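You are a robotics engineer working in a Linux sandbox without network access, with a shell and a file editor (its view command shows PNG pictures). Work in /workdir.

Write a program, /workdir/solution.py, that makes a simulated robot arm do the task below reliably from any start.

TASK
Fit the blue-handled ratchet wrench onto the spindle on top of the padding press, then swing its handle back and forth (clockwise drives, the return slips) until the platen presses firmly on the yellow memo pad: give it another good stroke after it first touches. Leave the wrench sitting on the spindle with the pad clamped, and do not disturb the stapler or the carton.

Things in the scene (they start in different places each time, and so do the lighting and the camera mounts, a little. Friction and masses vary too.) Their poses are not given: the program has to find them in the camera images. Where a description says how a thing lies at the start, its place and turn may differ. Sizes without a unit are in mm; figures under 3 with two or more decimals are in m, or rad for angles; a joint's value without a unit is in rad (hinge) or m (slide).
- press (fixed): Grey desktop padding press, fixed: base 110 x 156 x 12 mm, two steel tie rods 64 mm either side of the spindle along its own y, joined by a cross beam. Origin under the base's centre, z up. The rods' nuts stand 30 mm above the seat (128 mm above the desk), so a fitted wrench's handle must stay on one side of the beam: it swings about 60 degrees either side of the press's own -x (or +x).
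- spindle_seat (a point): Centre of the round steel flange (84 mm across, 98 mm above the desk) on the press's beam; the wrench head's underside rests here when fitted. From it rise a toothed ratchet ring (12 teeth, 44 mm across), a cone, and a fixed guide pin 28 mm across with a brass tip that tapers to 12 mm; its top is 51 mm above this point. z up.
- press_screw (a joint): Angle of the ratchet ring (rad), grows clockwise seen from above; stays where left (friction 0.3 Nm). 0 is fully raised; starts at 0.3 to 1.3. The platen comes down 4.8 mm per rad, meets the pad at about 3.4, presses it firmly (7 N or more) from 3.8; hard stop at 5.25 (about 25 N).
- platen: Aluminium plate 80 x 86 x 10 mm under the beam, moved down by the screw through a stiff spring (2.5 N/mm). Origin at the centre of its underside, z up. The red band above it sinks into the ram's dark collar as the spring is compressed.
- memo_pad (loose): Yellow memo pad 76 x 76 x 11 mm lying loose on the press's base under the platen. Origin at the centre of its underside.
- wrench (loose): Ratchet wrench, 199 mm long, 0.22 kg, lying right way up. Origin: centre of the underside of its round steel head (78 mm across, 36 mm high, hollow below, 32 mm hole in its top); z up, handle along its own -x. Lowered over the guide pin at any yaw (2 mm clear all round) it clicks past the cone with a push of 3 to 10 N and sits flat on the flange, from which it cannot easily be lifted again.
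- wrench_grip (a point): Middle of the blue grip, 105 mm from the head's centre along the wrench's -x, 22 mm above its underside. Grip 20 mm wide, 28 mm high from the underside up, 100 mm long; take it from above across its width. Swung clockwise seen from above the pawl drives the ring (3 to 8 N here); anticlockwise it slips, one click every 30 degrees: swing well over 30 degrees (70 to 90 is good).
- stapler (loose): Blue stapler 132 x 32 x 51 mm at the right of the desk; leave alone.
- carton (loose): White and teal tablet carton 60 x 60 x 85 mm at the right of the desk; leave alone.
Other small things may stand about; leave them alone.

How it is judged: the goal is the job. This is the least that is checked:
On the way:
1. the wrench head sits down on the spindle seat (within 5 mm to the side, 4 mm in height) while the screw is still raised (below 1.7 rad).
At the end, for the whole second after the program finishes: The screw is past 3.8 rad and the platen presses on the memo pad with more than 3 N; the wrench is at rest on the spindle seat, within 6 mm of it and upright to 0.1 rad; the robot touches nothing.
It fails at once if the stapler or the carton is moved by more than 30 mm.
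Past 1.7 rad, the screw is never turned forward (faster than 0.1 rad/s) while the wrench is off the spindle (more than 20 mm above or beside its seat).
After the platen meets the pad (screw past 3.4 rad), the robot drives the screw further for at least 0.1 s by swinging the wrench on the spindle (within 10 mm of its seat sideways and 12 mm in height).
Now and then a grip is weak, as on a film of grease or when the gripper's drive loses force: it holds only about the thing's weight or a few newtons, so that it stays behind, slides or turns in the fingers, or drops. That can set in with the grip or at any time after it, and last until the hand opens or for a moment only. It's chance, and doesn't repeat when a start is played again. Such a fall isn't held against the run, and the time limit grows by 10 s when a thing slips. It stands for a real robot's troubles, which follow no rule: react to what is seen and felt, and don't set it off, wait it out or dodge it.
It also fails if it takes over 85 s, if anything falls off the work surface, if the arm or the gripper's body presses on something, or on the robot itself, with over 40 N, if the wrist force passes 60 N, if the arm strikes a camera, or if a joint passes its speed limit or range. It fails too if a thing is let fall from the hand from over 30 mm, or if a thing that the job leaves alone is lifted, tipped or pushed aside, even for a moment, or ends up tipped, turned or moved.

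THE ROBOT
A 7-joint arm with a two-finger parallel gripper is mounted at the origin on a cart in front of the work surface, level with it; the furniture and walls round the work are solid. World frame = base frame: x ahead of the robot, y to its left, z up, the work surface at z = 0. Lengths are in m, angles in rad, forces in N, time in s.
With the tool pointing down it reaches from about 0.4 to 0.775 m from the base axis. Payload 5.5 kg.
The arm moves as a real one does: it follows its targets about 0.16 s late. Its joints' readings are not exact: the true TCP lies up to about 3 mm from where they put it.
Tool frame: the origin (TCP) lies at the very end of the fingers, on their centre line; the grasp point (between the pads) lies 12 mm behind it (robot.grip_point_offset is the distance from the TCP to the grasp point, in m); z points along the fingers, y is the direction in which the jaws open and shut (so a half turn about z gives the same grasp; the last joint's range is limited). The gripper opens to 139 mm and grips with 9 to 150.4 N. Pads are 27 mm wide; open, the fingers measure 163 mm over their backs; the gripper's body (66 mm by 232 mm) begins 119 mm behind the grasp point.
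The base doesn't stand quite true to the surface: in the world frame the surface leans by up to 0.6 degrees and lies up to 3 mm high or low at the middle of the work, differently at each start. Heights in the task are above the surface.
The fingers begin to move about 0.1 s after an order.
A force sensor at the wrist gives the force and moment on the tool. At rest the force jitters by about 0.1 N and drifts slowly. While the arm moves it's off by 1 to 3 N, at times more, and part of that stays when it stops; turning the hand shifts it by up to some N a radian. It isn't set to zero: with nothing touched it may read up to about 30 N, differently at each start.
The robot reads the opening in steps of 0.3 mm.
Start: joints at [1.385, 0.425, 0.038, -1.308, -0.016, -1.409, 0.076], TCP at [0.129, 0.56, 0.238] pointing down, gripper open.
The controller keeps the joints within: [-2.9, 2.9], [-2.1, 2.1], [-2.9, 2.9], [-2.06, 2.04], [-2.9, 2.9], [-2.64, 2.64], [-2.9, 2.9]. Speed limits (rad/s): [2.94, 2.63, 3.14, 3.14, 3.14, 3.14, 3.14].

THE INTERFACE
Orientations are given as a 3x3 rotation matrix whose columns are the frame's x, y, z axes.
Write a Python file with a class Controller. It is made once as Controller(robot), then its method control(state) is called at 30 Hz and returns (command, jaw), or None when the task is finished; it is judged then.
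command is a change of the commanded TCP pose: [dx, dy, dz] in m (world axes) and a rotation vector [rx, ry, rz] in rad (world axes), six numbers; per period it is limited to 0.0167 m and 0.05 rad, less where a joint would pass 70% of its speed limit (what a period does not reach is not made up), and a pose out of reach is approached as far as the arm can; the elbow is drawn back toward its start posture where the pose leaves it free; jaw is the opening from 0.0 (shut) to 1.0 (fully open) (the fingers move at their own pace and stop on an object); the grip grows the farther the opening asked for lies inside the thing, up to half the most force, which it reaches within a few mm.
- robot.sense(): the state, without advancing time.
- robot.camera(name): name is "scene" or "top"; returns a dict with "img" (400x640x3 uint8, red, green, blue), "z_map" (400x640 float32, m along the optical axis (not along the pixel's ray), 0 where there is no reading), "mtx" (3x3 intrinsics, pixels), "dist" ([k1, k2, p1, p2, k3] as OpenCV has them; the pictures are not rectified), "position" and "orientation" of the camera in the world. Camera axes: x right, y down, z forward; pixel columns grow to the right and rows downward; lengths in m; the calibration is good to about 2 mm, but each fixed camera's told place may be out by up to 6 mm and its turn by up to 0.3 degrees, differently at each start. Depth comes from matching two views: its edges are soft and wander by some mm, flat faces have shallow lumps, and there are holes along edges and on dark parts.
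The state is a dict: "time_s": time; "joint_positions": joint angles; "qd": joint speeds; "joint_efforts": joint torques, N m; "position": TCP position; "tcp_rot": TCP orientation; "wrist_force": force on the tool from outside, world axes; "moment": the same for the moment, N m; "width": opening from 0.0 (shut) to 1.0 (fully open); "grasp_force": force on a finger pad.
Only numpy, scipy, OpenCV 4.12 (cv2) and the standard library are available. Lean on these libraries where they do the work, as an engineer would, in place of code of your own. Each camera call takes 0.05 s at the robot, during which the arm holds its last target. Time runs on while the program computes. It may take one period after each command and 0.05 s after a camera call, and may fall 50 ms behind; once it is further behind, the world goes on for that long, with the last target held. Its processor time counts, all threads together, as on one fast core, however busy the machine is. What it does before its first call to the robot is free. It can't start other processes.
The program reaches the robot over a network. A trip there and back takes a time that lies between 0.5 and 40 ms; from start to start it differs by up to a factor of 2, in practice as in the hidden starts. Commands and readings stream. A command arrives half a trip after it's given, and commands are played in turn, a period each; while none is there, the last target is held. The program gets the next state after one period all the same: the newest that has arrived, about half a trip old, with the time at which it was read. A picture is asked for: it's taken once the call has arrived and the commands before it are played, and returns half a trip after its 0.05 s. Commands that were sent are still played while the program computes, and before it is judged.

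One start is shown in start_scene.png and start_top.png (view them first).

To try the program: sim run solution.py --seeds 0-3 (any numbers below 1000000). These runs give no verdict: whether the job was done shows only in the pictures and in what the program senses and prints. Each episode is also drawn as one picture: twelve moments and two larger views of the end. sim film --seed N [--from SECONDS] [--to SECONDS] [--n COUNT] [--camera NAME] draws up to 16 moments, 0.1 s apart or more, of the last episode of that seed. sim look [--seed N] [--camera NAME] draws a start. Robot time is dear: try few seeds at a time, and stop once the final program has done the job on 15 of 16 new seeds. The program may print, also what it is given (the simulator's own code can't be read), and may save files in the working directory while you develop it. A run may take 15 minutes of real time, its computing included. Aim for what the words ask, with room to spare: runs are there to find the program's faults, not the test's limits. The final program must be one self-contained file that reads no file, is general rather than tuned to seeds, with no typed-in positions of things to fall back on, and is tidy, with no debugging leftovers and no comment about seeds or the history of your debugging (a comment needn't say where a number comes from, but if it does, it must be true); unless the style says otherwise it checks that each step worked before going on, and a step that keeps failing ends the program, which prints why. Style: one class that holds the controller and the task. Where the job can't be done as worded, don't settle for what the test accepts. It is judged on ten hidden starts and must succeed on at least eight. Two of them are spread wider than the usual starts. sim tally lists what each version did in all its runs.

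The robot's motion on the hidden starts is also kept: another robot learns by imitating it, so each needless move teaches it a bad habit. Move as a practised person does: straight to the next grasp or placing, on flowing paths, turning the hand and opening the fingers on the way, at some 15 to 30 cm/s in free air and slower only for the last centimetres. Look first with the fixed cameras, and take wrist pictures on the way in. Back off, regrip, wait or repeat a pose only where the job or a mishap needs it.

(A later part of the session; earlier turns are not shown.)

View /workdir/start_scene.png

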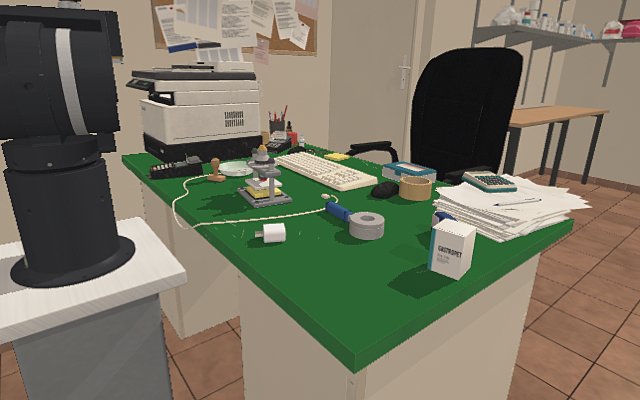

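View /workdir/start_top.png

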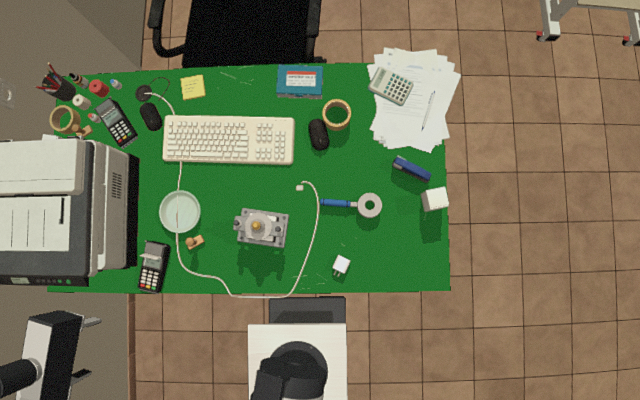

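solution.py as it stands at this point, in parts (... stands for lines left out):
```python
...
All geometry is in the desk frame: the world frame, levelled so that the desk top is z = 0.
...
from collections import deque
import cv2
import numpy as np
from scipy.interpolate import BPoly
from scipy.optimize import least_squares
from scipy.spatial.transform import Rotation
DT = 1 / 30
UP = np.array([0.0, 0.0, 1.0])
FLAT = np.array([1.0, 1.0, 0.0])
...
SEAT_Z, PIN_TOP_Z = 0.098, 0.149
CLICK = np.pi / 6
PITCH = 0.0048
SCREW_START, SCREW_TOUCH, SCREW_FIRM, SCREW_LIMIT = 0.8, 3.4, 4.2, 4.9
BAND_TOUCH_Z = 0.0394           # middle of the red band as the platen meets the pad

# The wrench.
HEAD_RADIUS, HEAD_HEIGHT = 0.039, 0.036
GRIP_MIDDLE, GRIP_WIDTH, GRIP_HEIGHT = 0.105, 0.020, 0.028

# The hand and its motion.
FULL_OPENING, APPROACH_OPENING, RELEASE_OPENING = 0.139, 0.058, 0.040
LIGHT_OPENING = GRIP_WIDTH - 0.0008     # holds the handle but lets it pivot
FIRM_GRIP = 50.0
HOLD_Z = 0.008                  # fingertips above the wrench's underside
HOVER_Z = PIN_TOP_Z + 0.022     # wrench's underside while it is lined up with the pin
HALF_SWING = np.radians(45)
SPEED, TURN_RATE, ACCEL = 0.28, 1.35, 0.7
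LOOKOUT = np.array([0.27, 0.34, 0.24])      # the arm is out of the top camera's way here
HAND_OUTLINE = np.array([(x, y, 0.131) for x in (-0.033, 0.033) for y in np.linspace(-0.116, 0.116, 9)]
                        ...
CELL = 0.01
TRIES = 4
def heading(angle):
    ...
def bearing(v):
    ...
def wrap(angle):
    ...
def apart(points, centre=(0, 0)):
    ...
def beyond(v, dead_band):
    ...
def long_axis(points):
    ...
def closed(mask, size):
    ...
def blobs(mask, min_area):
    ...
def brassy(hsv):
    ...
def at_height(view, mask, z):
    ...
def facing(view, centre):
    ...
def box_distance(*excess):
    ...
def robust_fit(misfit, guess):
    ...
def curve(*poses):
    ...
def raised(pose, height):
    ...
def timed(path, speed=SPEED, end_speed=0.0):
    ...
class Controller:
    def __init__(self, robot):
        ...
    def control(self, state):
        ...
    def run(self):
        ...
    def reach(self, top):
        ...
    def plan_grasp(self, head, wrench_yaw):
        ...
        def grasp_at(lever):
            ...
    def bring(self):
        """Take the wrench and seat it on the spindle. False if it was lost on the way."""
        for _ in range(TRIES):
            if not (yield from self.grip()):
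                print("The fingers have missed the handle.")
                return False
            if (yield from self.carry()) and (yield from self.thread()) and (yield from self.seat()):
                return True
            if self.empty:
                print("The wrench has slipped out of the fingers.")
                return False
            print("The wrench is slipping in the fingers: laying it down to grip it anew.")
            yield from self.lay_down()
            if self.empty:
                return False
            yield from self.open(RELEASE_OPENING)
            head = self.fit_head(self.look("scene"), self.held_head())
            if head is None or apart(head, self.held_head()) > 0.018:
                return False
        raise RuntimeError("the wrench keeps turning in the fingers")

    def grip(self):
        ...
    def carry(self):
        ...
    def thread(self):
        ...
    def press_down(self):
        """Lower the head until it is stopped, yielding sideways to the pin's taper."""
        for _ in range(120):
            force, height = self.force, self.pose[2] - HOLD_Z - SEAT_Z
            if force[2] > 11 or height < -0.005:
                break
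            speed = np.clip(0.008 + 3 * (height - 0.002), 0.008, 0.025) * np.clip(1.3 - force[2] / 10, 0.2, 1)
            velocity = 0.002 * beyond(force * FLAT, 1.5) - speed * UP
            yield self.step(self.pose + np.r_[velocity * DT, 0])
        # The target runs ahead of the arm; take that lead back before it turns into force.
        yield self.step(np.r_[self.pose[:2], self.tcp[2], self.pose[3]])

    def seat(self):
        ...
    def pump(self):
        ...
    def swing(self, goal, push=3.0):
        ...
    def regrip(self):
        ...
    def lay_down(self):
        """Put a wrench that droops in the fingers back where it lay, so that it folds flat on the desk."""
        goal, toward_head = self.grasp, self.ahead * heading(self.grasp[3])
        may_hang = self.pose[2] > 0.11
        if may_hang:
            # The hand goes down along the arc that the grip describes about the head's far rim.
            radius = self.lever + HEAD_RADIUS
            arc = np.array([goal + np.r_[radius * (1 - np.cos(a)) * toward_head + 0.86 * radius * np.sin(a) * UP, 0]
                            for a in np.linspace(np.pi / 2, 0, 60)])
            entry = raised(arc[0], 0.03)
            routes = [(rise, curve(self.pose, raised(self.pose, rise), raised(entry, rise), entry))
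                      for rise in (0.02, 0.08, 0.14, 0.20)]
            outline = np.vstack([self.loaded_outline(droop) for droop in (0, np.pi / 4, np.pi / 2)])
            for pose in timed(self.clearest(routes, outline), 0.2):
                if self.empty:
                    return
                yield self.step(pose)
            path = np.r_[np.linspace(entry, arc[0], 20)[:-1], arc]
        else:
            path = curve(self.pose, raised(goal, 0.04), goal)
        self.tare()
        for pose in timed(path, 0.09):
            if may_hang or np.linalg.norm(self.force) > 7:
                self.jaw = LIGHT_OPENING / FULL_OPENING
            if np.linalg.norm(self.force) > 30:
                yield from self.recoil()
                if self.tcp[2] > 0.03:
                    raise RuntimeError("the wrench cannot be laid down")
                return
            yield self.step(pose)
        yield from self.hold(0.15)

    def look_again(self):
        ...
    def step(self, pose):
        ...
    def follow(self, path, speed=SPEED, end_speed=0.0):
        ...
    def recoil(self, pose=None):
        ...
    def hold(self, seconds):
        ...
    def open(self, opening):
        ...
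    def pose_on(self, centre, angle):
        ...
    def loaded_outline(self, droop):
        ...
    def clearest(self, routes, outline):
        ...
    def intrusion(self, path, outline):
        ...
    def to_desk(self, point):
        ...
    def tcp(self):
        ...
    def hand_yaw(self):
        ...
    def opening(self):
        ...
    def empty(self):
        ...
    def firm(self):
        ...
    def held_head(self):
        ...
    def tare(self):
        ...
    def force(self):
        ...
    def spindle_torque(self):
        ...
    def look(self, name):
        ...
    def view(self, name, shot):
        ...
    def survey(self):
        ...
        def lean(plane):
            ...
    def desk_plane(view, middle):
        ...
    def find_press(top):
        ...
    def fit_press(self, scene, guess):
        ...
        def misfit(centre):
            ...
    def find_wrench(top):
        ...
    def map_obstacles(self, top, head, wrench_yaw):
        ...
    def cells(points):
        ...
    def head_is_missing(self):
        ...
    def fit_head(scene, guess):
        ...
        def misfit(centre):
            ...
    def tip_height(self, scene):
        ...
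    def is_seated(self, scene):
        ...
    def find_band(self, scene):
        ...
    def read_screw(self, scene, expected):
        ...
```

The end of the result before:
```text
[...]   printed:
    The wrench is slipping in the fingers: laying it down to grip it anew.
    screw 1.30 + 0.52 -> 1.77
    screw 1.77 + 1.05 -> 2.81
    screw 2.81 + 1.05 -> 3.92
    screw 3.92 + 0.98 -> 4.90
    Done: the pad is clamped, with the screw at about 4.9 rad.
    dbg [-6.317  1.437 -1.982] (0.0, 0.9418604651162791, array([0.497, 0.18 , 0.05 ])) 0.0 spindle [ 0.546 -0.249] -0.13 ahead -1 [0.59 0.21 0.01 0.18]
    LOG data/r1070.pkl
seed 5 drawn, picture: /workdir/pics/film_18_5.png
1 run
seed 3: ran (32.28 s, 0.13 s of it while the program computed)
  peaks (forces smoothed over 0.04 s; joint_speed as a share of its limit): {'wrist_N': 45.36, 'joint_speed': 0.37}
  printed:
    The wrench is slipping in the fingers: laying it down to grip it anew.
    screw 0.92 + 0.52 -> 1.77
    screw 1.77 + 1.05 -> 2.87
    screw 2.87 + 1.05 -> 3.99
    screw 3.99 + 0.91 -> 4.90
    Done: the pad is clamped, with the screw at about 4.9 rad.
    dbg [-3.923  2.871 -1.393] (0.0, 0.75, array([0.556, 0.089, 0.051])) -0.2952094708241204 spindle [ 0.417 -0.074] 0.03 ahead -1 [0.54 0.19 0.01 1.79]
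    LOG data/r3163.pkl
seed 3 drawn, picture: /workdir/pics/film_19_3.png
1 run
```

```bash
cd /workdir; sim run --help >/dev/null; python3 pl.py r3163 3 18 a.png; python3 pl.py r1070 3 18 b.png; python3 pl.py r5960 7 14 c.png; sim film --seed 3 --from 4.5 --to 14 --n 16; sim tally | tail -5
```

View /workdir/a.png

View /workdir/b.png

View /workdir/c.png

```text
picture: /workdir/pics/part_0_3.png
version 7, dev.py: 1 runs, on seeds 5; peak wrist force 40 N, highest fall 36 mm, largest shift of a thing to be left alone 9 mm
version 8, dev.py: 1 runs, on seeds 4; peak wrist force 10 N, highest fall 0 mm, largest shift of a thing to be left alone 0 mm
version 9, dev.py: 1 runs, on seeds 5; peak wrist force 28 N, highest fall 0 mm, largest shift of a thing to be left alone 0 mm
version 10, dev.py: 1 runs, on seeds 3; peak wrist force 45 N, highest fall 0 mm, largest shift of a thing to be left alone 0 mm
The program as it stands hasn't run.
```

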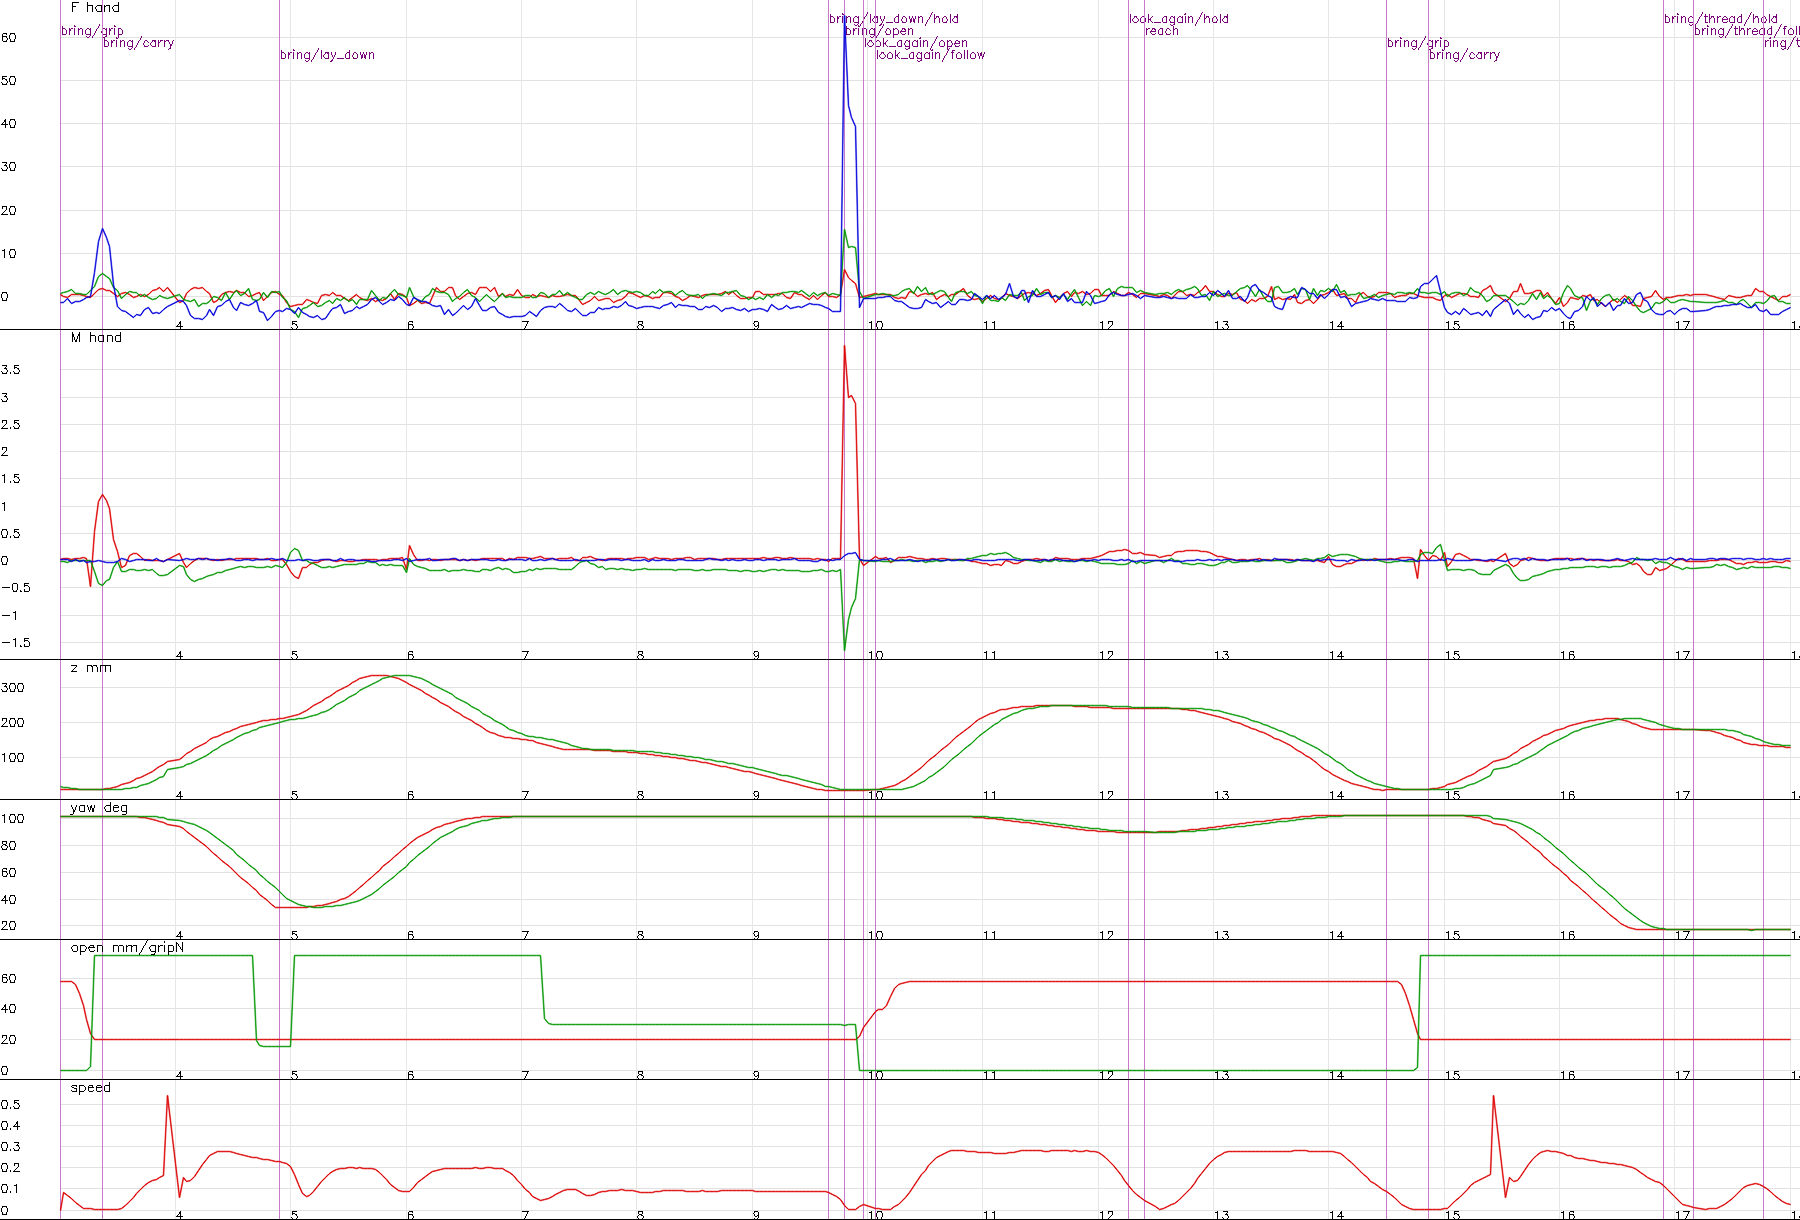

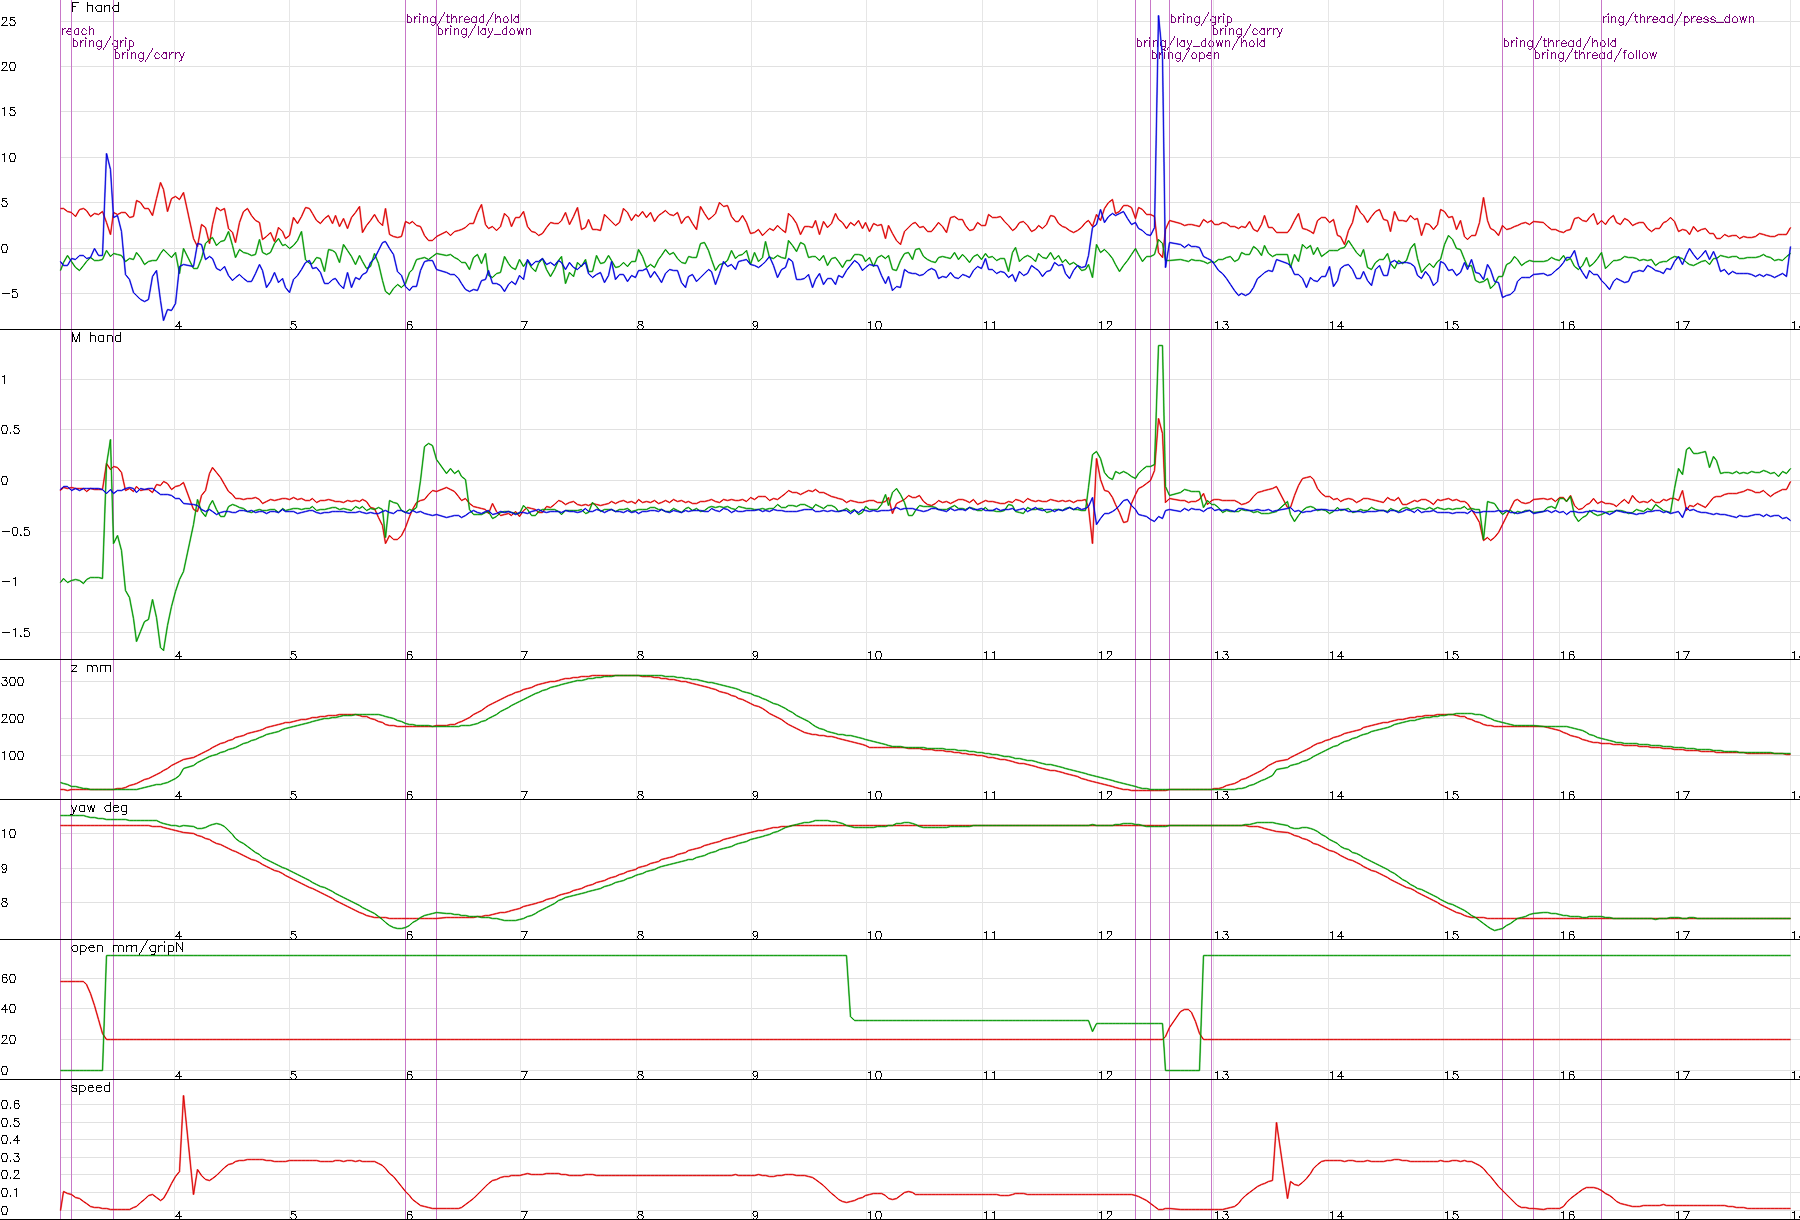

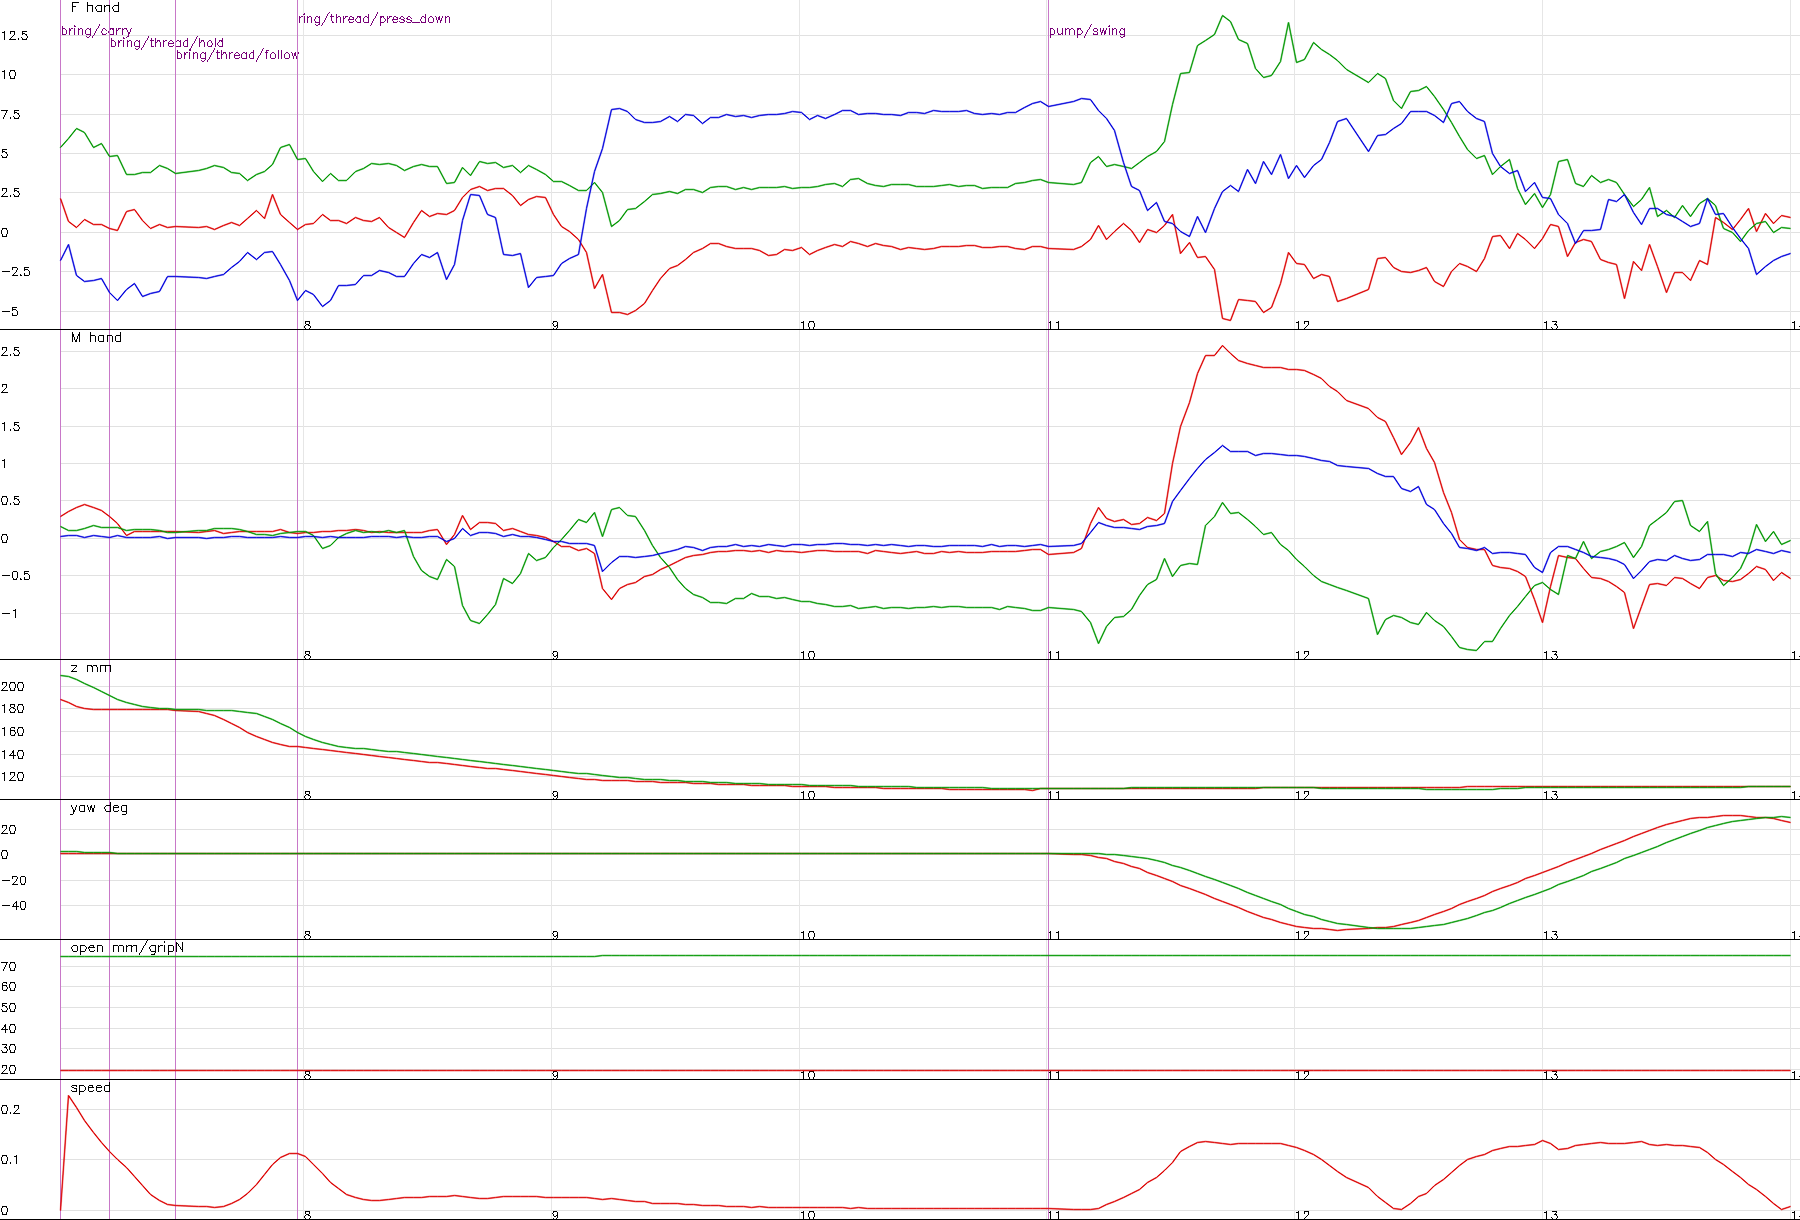

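```bash
cd /workdir; python3 - <<'E'
s=open('solution.py').read()
def rp(a,b):
    global s
    assert s.count(a)==1,a
    s=s.replace(a,b)
rp("GRIP_WIDTH - 0.0008 ","GRIP_WIDTH - 0.0003 ")
rp("goal, toward_head = self.grasp, self.ahead","goal, toward_head = raised(self.grasp, 0.006), self.ahead")
rp("0.86 * radius","0.82 * radius")
rp("for pose in timed(path, 0.09):","for pose in timed(path, np.minimum(0.03 + 3 * (path[1:, 2] - goal[2]), 0.1)):")
rp('''                return False
        raise RuntimeError("the wrench keeps turning''','''                return False
            yield from self.follow(curve(self.pose, self.grasp))
        raise RuntimeError("the wrench keeps turning''')
rp("force[2] > 11 or","force[2] > 12.5 or")
rp("1.3 - force[2] / 10, 0.2, 1","1.3 - force[2] / 10, 0.6, 1")
open('solution.py','w').write(s)
E
cat solution.py devtail.py droop.py > dev.py; cat >> dev.py <<'E'
THETA=2.2
_pg=Controller.plan_grasp
def pg(s,*a):
    _pg(s,*a); s.fit_angle=np.radians(39-30)-0.02
Controller.plan_grasp=pg
E
sim run dev.py --seeds 2 | grep -v band
# hanging wrench: pitch the grasp, then shake it round under a minimal grip
cat solution.py devtail.py > dev.py; cat >> dev.py <<'E'

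_B2 = Controller
class Controller(_B2):
    _did = False
    def thread(s):
        if not s._did:
            s._did = True
            yield from s.follow(curve(s.pose, raised(s.pose, .05) + (0.03, 0.2, 0, 0)))
            yield from s.hold(.3)
            for o, n in [(.01995, 15), (0, 5), (.0200, 6), (0, 8)]:
                s.jaw = o / FULL_OPENING
                for _ in range(n):
                    yield s.step(s.pose)
                print(o, s.state['grasp_force'], s.opening)
                if s.empty: return False
            s.look('scene')
            return False
        return (yield from super().thread())
E
sim run dev.py --seeds 1 | grep -v band
```

```text
seed 2: ran (23.97 s, 0.09 s of it while the program computed)
  peaks (forces smoothed over 0.04 s; joint_speed as a share of its limit): {'wrist_N': 13.84, 'joint_speed': 0.46}
  printed:
    The wrench is not seated: working it down.
    The wrench is not seated: working it down.
    screw 1.06 + 0.40 -> 1.75
    screw 1.75 + 1.05 -> 2.83
    screw 2.83 + 1.05 -> 3.99
    screw 3.99 + 0.91 -> 4.90
    Done: the pad is clamped, with the screw at about 4.9 rad.
    dbg [-2.395  0.432 -7.278] (0.0, 0.9015151515151515, array([ 0.528, -0.221,  0.047])) 0.0 spindle [0.537 0.114] -0.22 ahead -1 [ 0.59 -0.15  0.01  0.92]
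    LOG data/r2161.pkl
seed 2 drawn, picture: /workdir/pics/film_20_2.png
1 run
seed 1: ran (17.49 s, 0.09 s of it while the program computed)
  peaks (forces smoothed over 0.04 s; joint_speed as a share of its limit): {'wrist_N': 14.42, 'joint_speed': 0.31}
  printed:
    0.01995 3.179640546441078 0.019898947368421054
    0 75.19891262054443 0.0196263590483057
    0.02 8.549600690603256 0.019898947368421054
    0 75.19847273826599 0.0196263590483057
    The wrench is slipping in the fingers: laying it down to grip it anew.
    Stopped: the wrench is not in sight lying flat on the desk.
    dbg 0.0 (0.0, 0.7558139534883721, array([0.467, 0.178, 0.05 ])) 0.0 spindle [ 0.499 -0.187] 0.2 ahead 1 [0.47 0.09 0.01 1.61]
    LOG data/r3412.pkl
seed 1 drawn, picture: /workdir/pics/film_21_1.png
1 run
```

```bash
cd /workdir; python3 pl.py r2161 7 15 a.png; python3 pl.py r3412 6 18 b.png; sim film --seed 1 --from 7 --to 15 --n 16; sim tally | tail -3
```

View /workdir/a.png

View /workdir/b.png

View /workdir/pics/film_21_1.png

```text
picture: /workdir/pics/part_1_1.png
version 11, dev.py: 1 runs, on seeds 2; peak wrist force 14 N, highest fall 0 mm, largest shift of a thing to be left alone 0 mm
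version 12, dev.py: 1 runs, on seeds 1; peak wrist force 14 N, highest fall 0 mm, largest shift of a thing to be left alone 0 mm
The program as it stands hasn't run.
```

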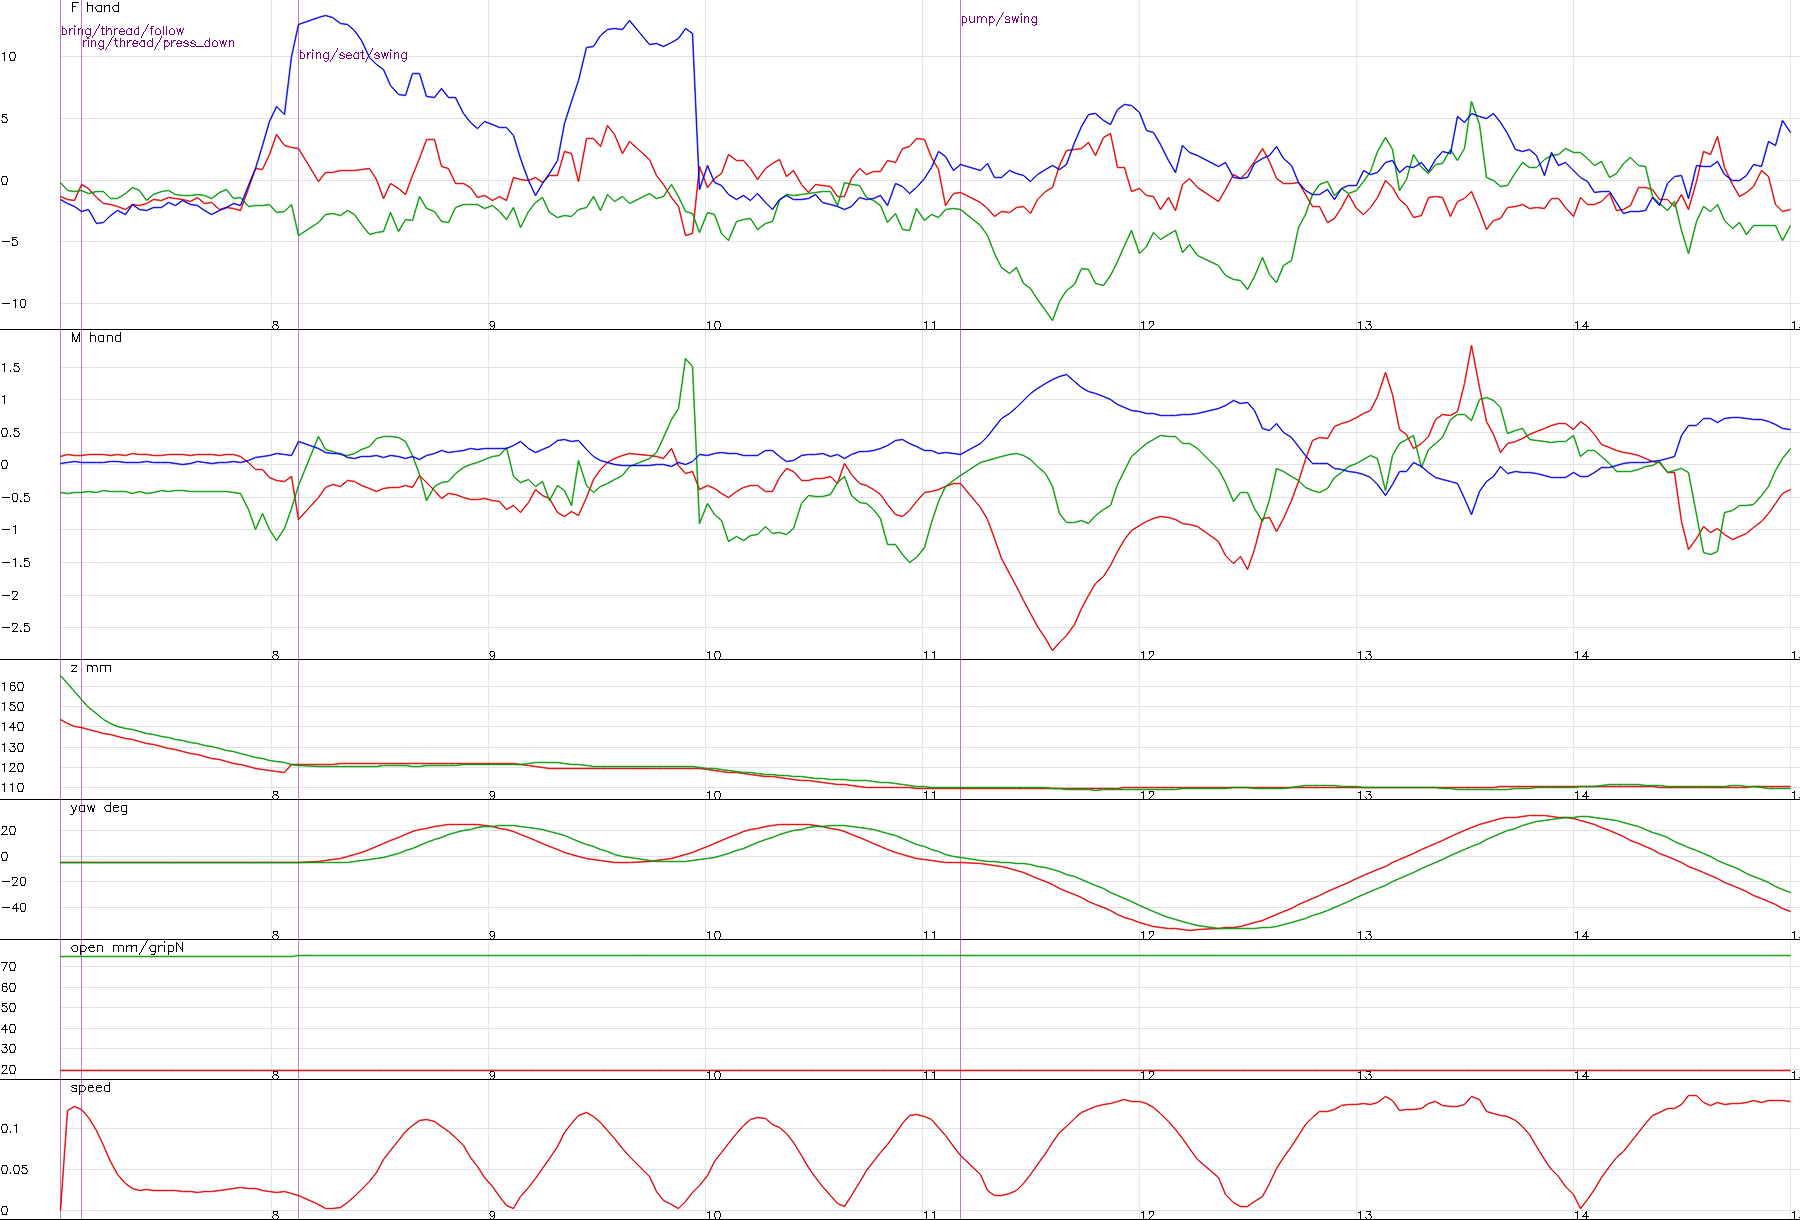

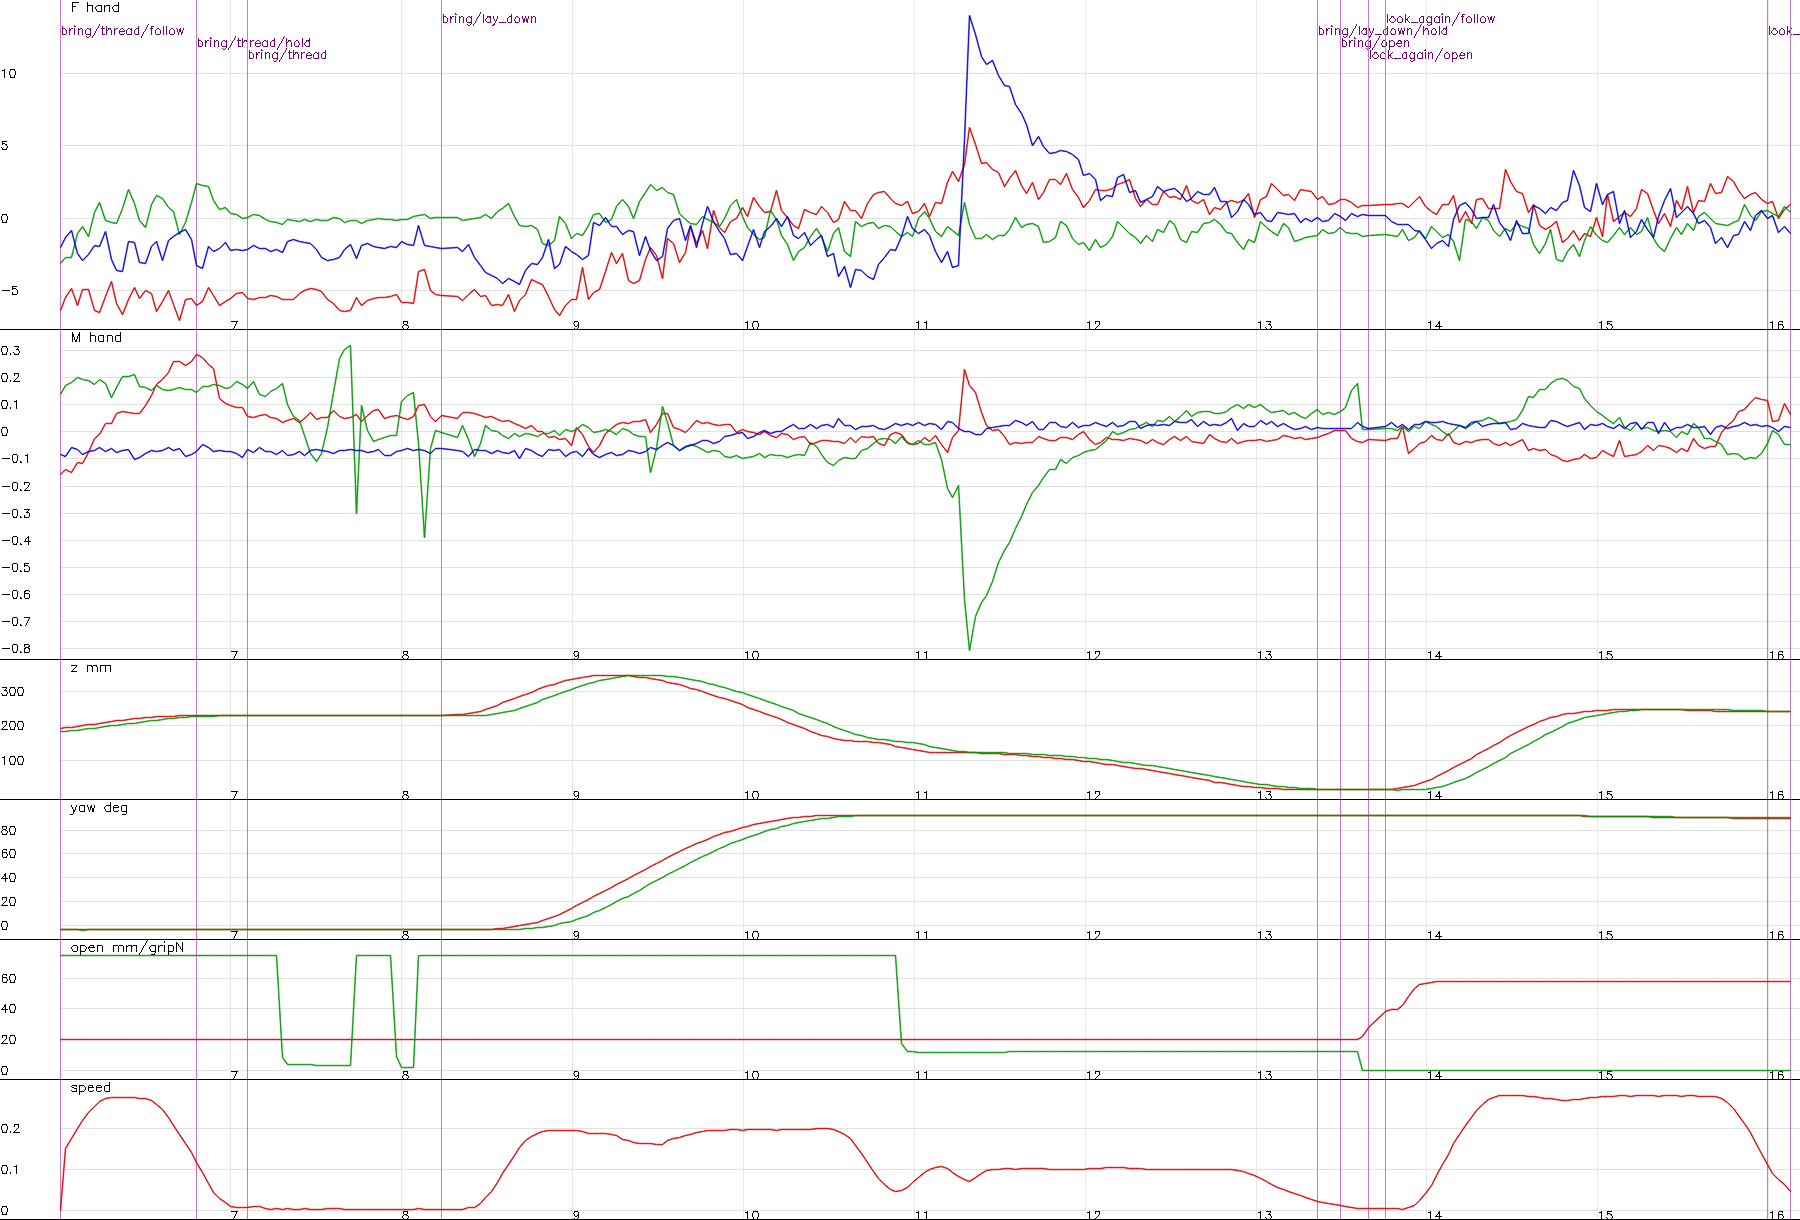

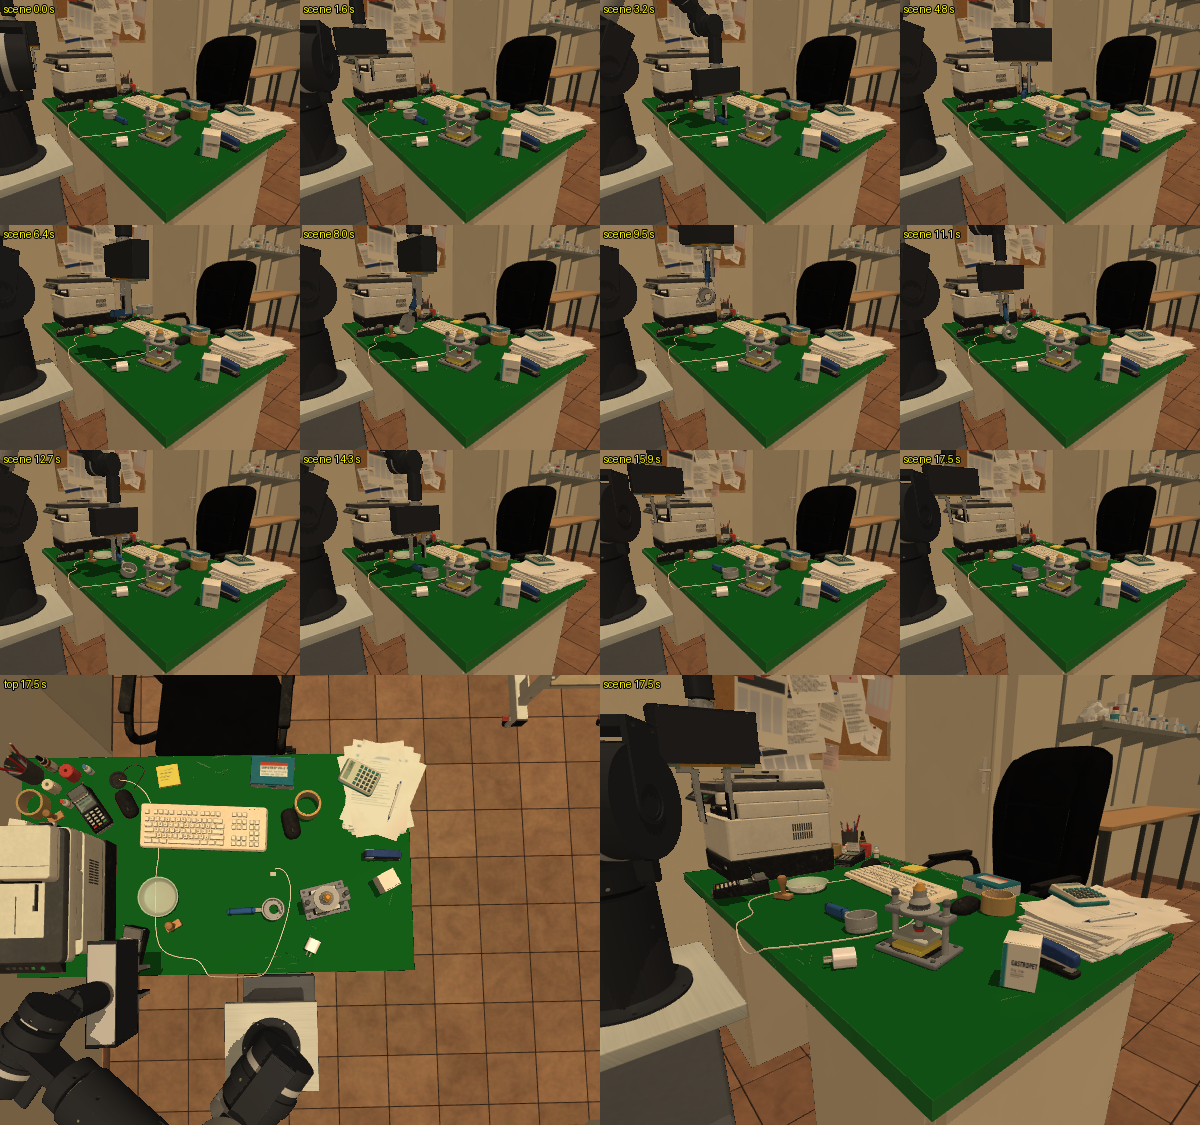

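```bash
cd /workdir; cat solution.py devtail.py > dev.py; sim run dev.py --seeds 10-17 | grep -v "band\|drawn\|printed"; sim tally | tail -2
```

```text
seed 10: ran (34.23 s, 0.12 s of it while the program computed)
  peaks (forces smoothed over 0.04 s; joint_speed as a share of its limit): {'wrist_N': 14.47, 'joint_speed': 0.37}
    The wrench is slipping in the fingers: laying it down to grip it anew.
    The wrench is not seated: working it down.
    screw 1.06 + 0.30 -> 1.14
    screw 1.14 + 1.05 -> 2.10
    screw 2.10 + 1.05 -> 3.20
    screw 3.20 + 0.52 -> 3.63
    screw 3.63 + 1.05 -> 4.68
    Done: the pad is clamped, with the screw at about 4.7 rad.
    dbg [ 3.43  -0.275  0.176] (0.0, 0.9879518072289156, array([ 0.52 , -0.314,  0.05 ])) 0.0 spindle [0.618 0.102] -0.15 ahead -1 [ 0.61 -0.33  0.01 -0.11]
    LOG data/r3817.pkl
seed 11: ran (23.42 s, 0.11 s of it while the program computed)
  peaks (forces smoothed over 0.04 s; joint_speed as a share of its limit): {'wrist_N': 22.69, 'joint_speed': 0.33}
    screw 0.62 + 1.05 -> 1.77
    screw 1.77 + 1.05 -> 2.87
    screw 2.87 + 1.05 -> 4.00
    screw 4.00 + 0.90 -> 4.90
    Done: the pad is clamped, with the screw at about 4.9 rad.
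    dbg [-1.937  1.212 -8.315] (0.032520325203252036, 0.8617886178861789, array([ 0.493, -0.106,  0.052])) 0.0 spindle [0.491 0.143] -0.23 ahead -1 [ 0.59 -0.13  0.01 -0.24]
    LOG data/r9967.pkl
seed 12: ran (24.1 s, 0.11 s of it while the program computed)
  peaks (forces smoothed over 0.04 s; joint_speed as a share of its limit): {'wrist_N': 13.64, 'joint_speed': 0.34}
    The wrench is not seated: working it down.
    screw 0.50 + 1.05 -> 1.57
    screw 1.57 + 1.05 -> 2.63
    screw 2.63 + 1.05 -> 3.68
    screw 3.68 + 1.05 -> 4.73
    Done: the pad is clamped, with the screw at about 4.7 rad.
    dbg [ 1.363  0.591 -3.517] (0.0, 1.0, array([0.527, 0.086, 0.051])) 0.0 spindle [ 0.464 -0.187] -0.13 ahead -1 [ 0.6   0.03  0.01 -0.77]
    LOG data/r1456.pkl
seed 13: ran (22.85 s, 0.11 s of it while the program computed)
  peaks (forces smoothed over 0.04 s; joint_speed as a share of its limit): {'wrist_N': 22.25, 'joint_speed': 0.48}
    screw 0.71 + 0.35 -> 1.22
    screw 1.22 + 1.05 -> 2.29
    screw 2.29 + 1.05 -> 3.33
    screw 3.33 + 0.52 -> 3.89
    screw 3.89 + 1.01 -> 4.90
    Done: the pad is clamped, with the screw at about 4.9 rad.
    dbg [-5.199  4.122 -2.894] (0.0, 0.3150684931506849, array([0.507, 0.239, 0.051])) 0.0 spindle [ 0.549 -0.114] -0.14 ahead 1 [0.47 0.16 0.01 1.16]
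    LOG data/r0537.pkl
seed 14: ran (22.28 s, 0.11 s of it while the program computed)
  peaks (forces smoothed over 0.04 s; joint_speed as a share of its limit): {'wrist_N': 15.06, 'joint_speed': 0.52}
    screw 1.15 + 1.05 -> 2.35
    screw 2.35 + 1.05 -> 3.39
    screw 3.39 + 0.52 -> 4.06
    screw 4.06 + 0.84 -> 4.90
    Done: the pad is clamped, with the screw at about 4.9 rad.
    dbg [ 4.535  5.522 -1.304] (0.0, 1.0, array([ 0.569, -0.063,  0.051])) 0.0 spindle [ 0.634 -0.248] 0.16 ahead 1 [ 0.6   0.03  0.01 -1.95]
    LOG data/r2029.pkl
seed 15: ran (22.58 s, 0.12 s of it while the program computed)
  peaks (forces smoothed over 0.04 s; joint_speed as a share of its limit): {'wrist_N': 18.68, 'joint_speed': 0.5}
    screw 1.21 + 1.05 -> 2.37
    screw 2.37 + 1.05 -> 3.35
    screw 3.35 + 0.52 -> 3.93
    screw 3.93 + 0.97 -> 4.90
    Done: the pad is clamped, with the screw at about 4.9 rad.
    dbg [-1.515  1.471 -3.158] (0.0, 0.9752066115702479, array([ 0.56 , -0.156,  0.05 ])) 0.0 spindle [0.542 0.129] -0.29 ahead 1 [ 0.5  -0.09  0.01 -0.82]
    LOG data/r0793.pkl
seed 16: ran (22.24 s, 0.08 s of it while the program computed)
  peaks (forces smoothed over 0.04 s; joint_speed as a share of its limit): {'wrist_N': 23.79, 'joint_speed': 0.47}
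    screw 0.95 + 1.05 -> 2.15
    screw 2.15 + 1.05 -> 3.22
    screw 3.22 + 0.52 -> 3.69
    screw 3.69 + 1.05 -> 4.74
    Done: the pad is clamped, with the screw at about 4.7 rad.
    dbg [-0.294  2.623 -3.988] (0.0, 0.99, array([0.497, 0.02 , 0.051])) 0.0 spindle [ 0.549 -0.323] -0.04 ahead 1 [ 0.43  0.1   0.01 -0.85]
    LOG data/r2137.pkl
seed 17: ran (22.52 s, 0.1 s of it while the program computed)
  peaks (forces smoothed over 0.04 s; joint_speed as a share of its limit): {'wrist_N': 17.1, 'joint_speed': 0.38}
    screw 1.39 + 0.52 -> 1.80
    screw 1.80 + 1.05 -> 2.79
    screw 2.79 + 1.05 -> 3.90
    screw 3.90 + 1.00 -> 4.90
    Done: the pad is clamped, with the screw at about 4.9 rad.
    dbg [-5.491  3.822 -3.826] (0.0, 0.95, array([ 0.484, -0.366,  0.05 ])) 0.21127632643352934 spindle [0.527 0.089] -0.07 ahead -1 [ 0.51 -0.28  0.01  1.28]
    LOG data/r6107.pkl
8 run
version 13, dev.py: 8 runs, on seeds 10-17; peak wrist force 24 N, highest fall 0 mm, largest shift of a thing to be left alone 0 mm
The program as it stands hasn't run.
```

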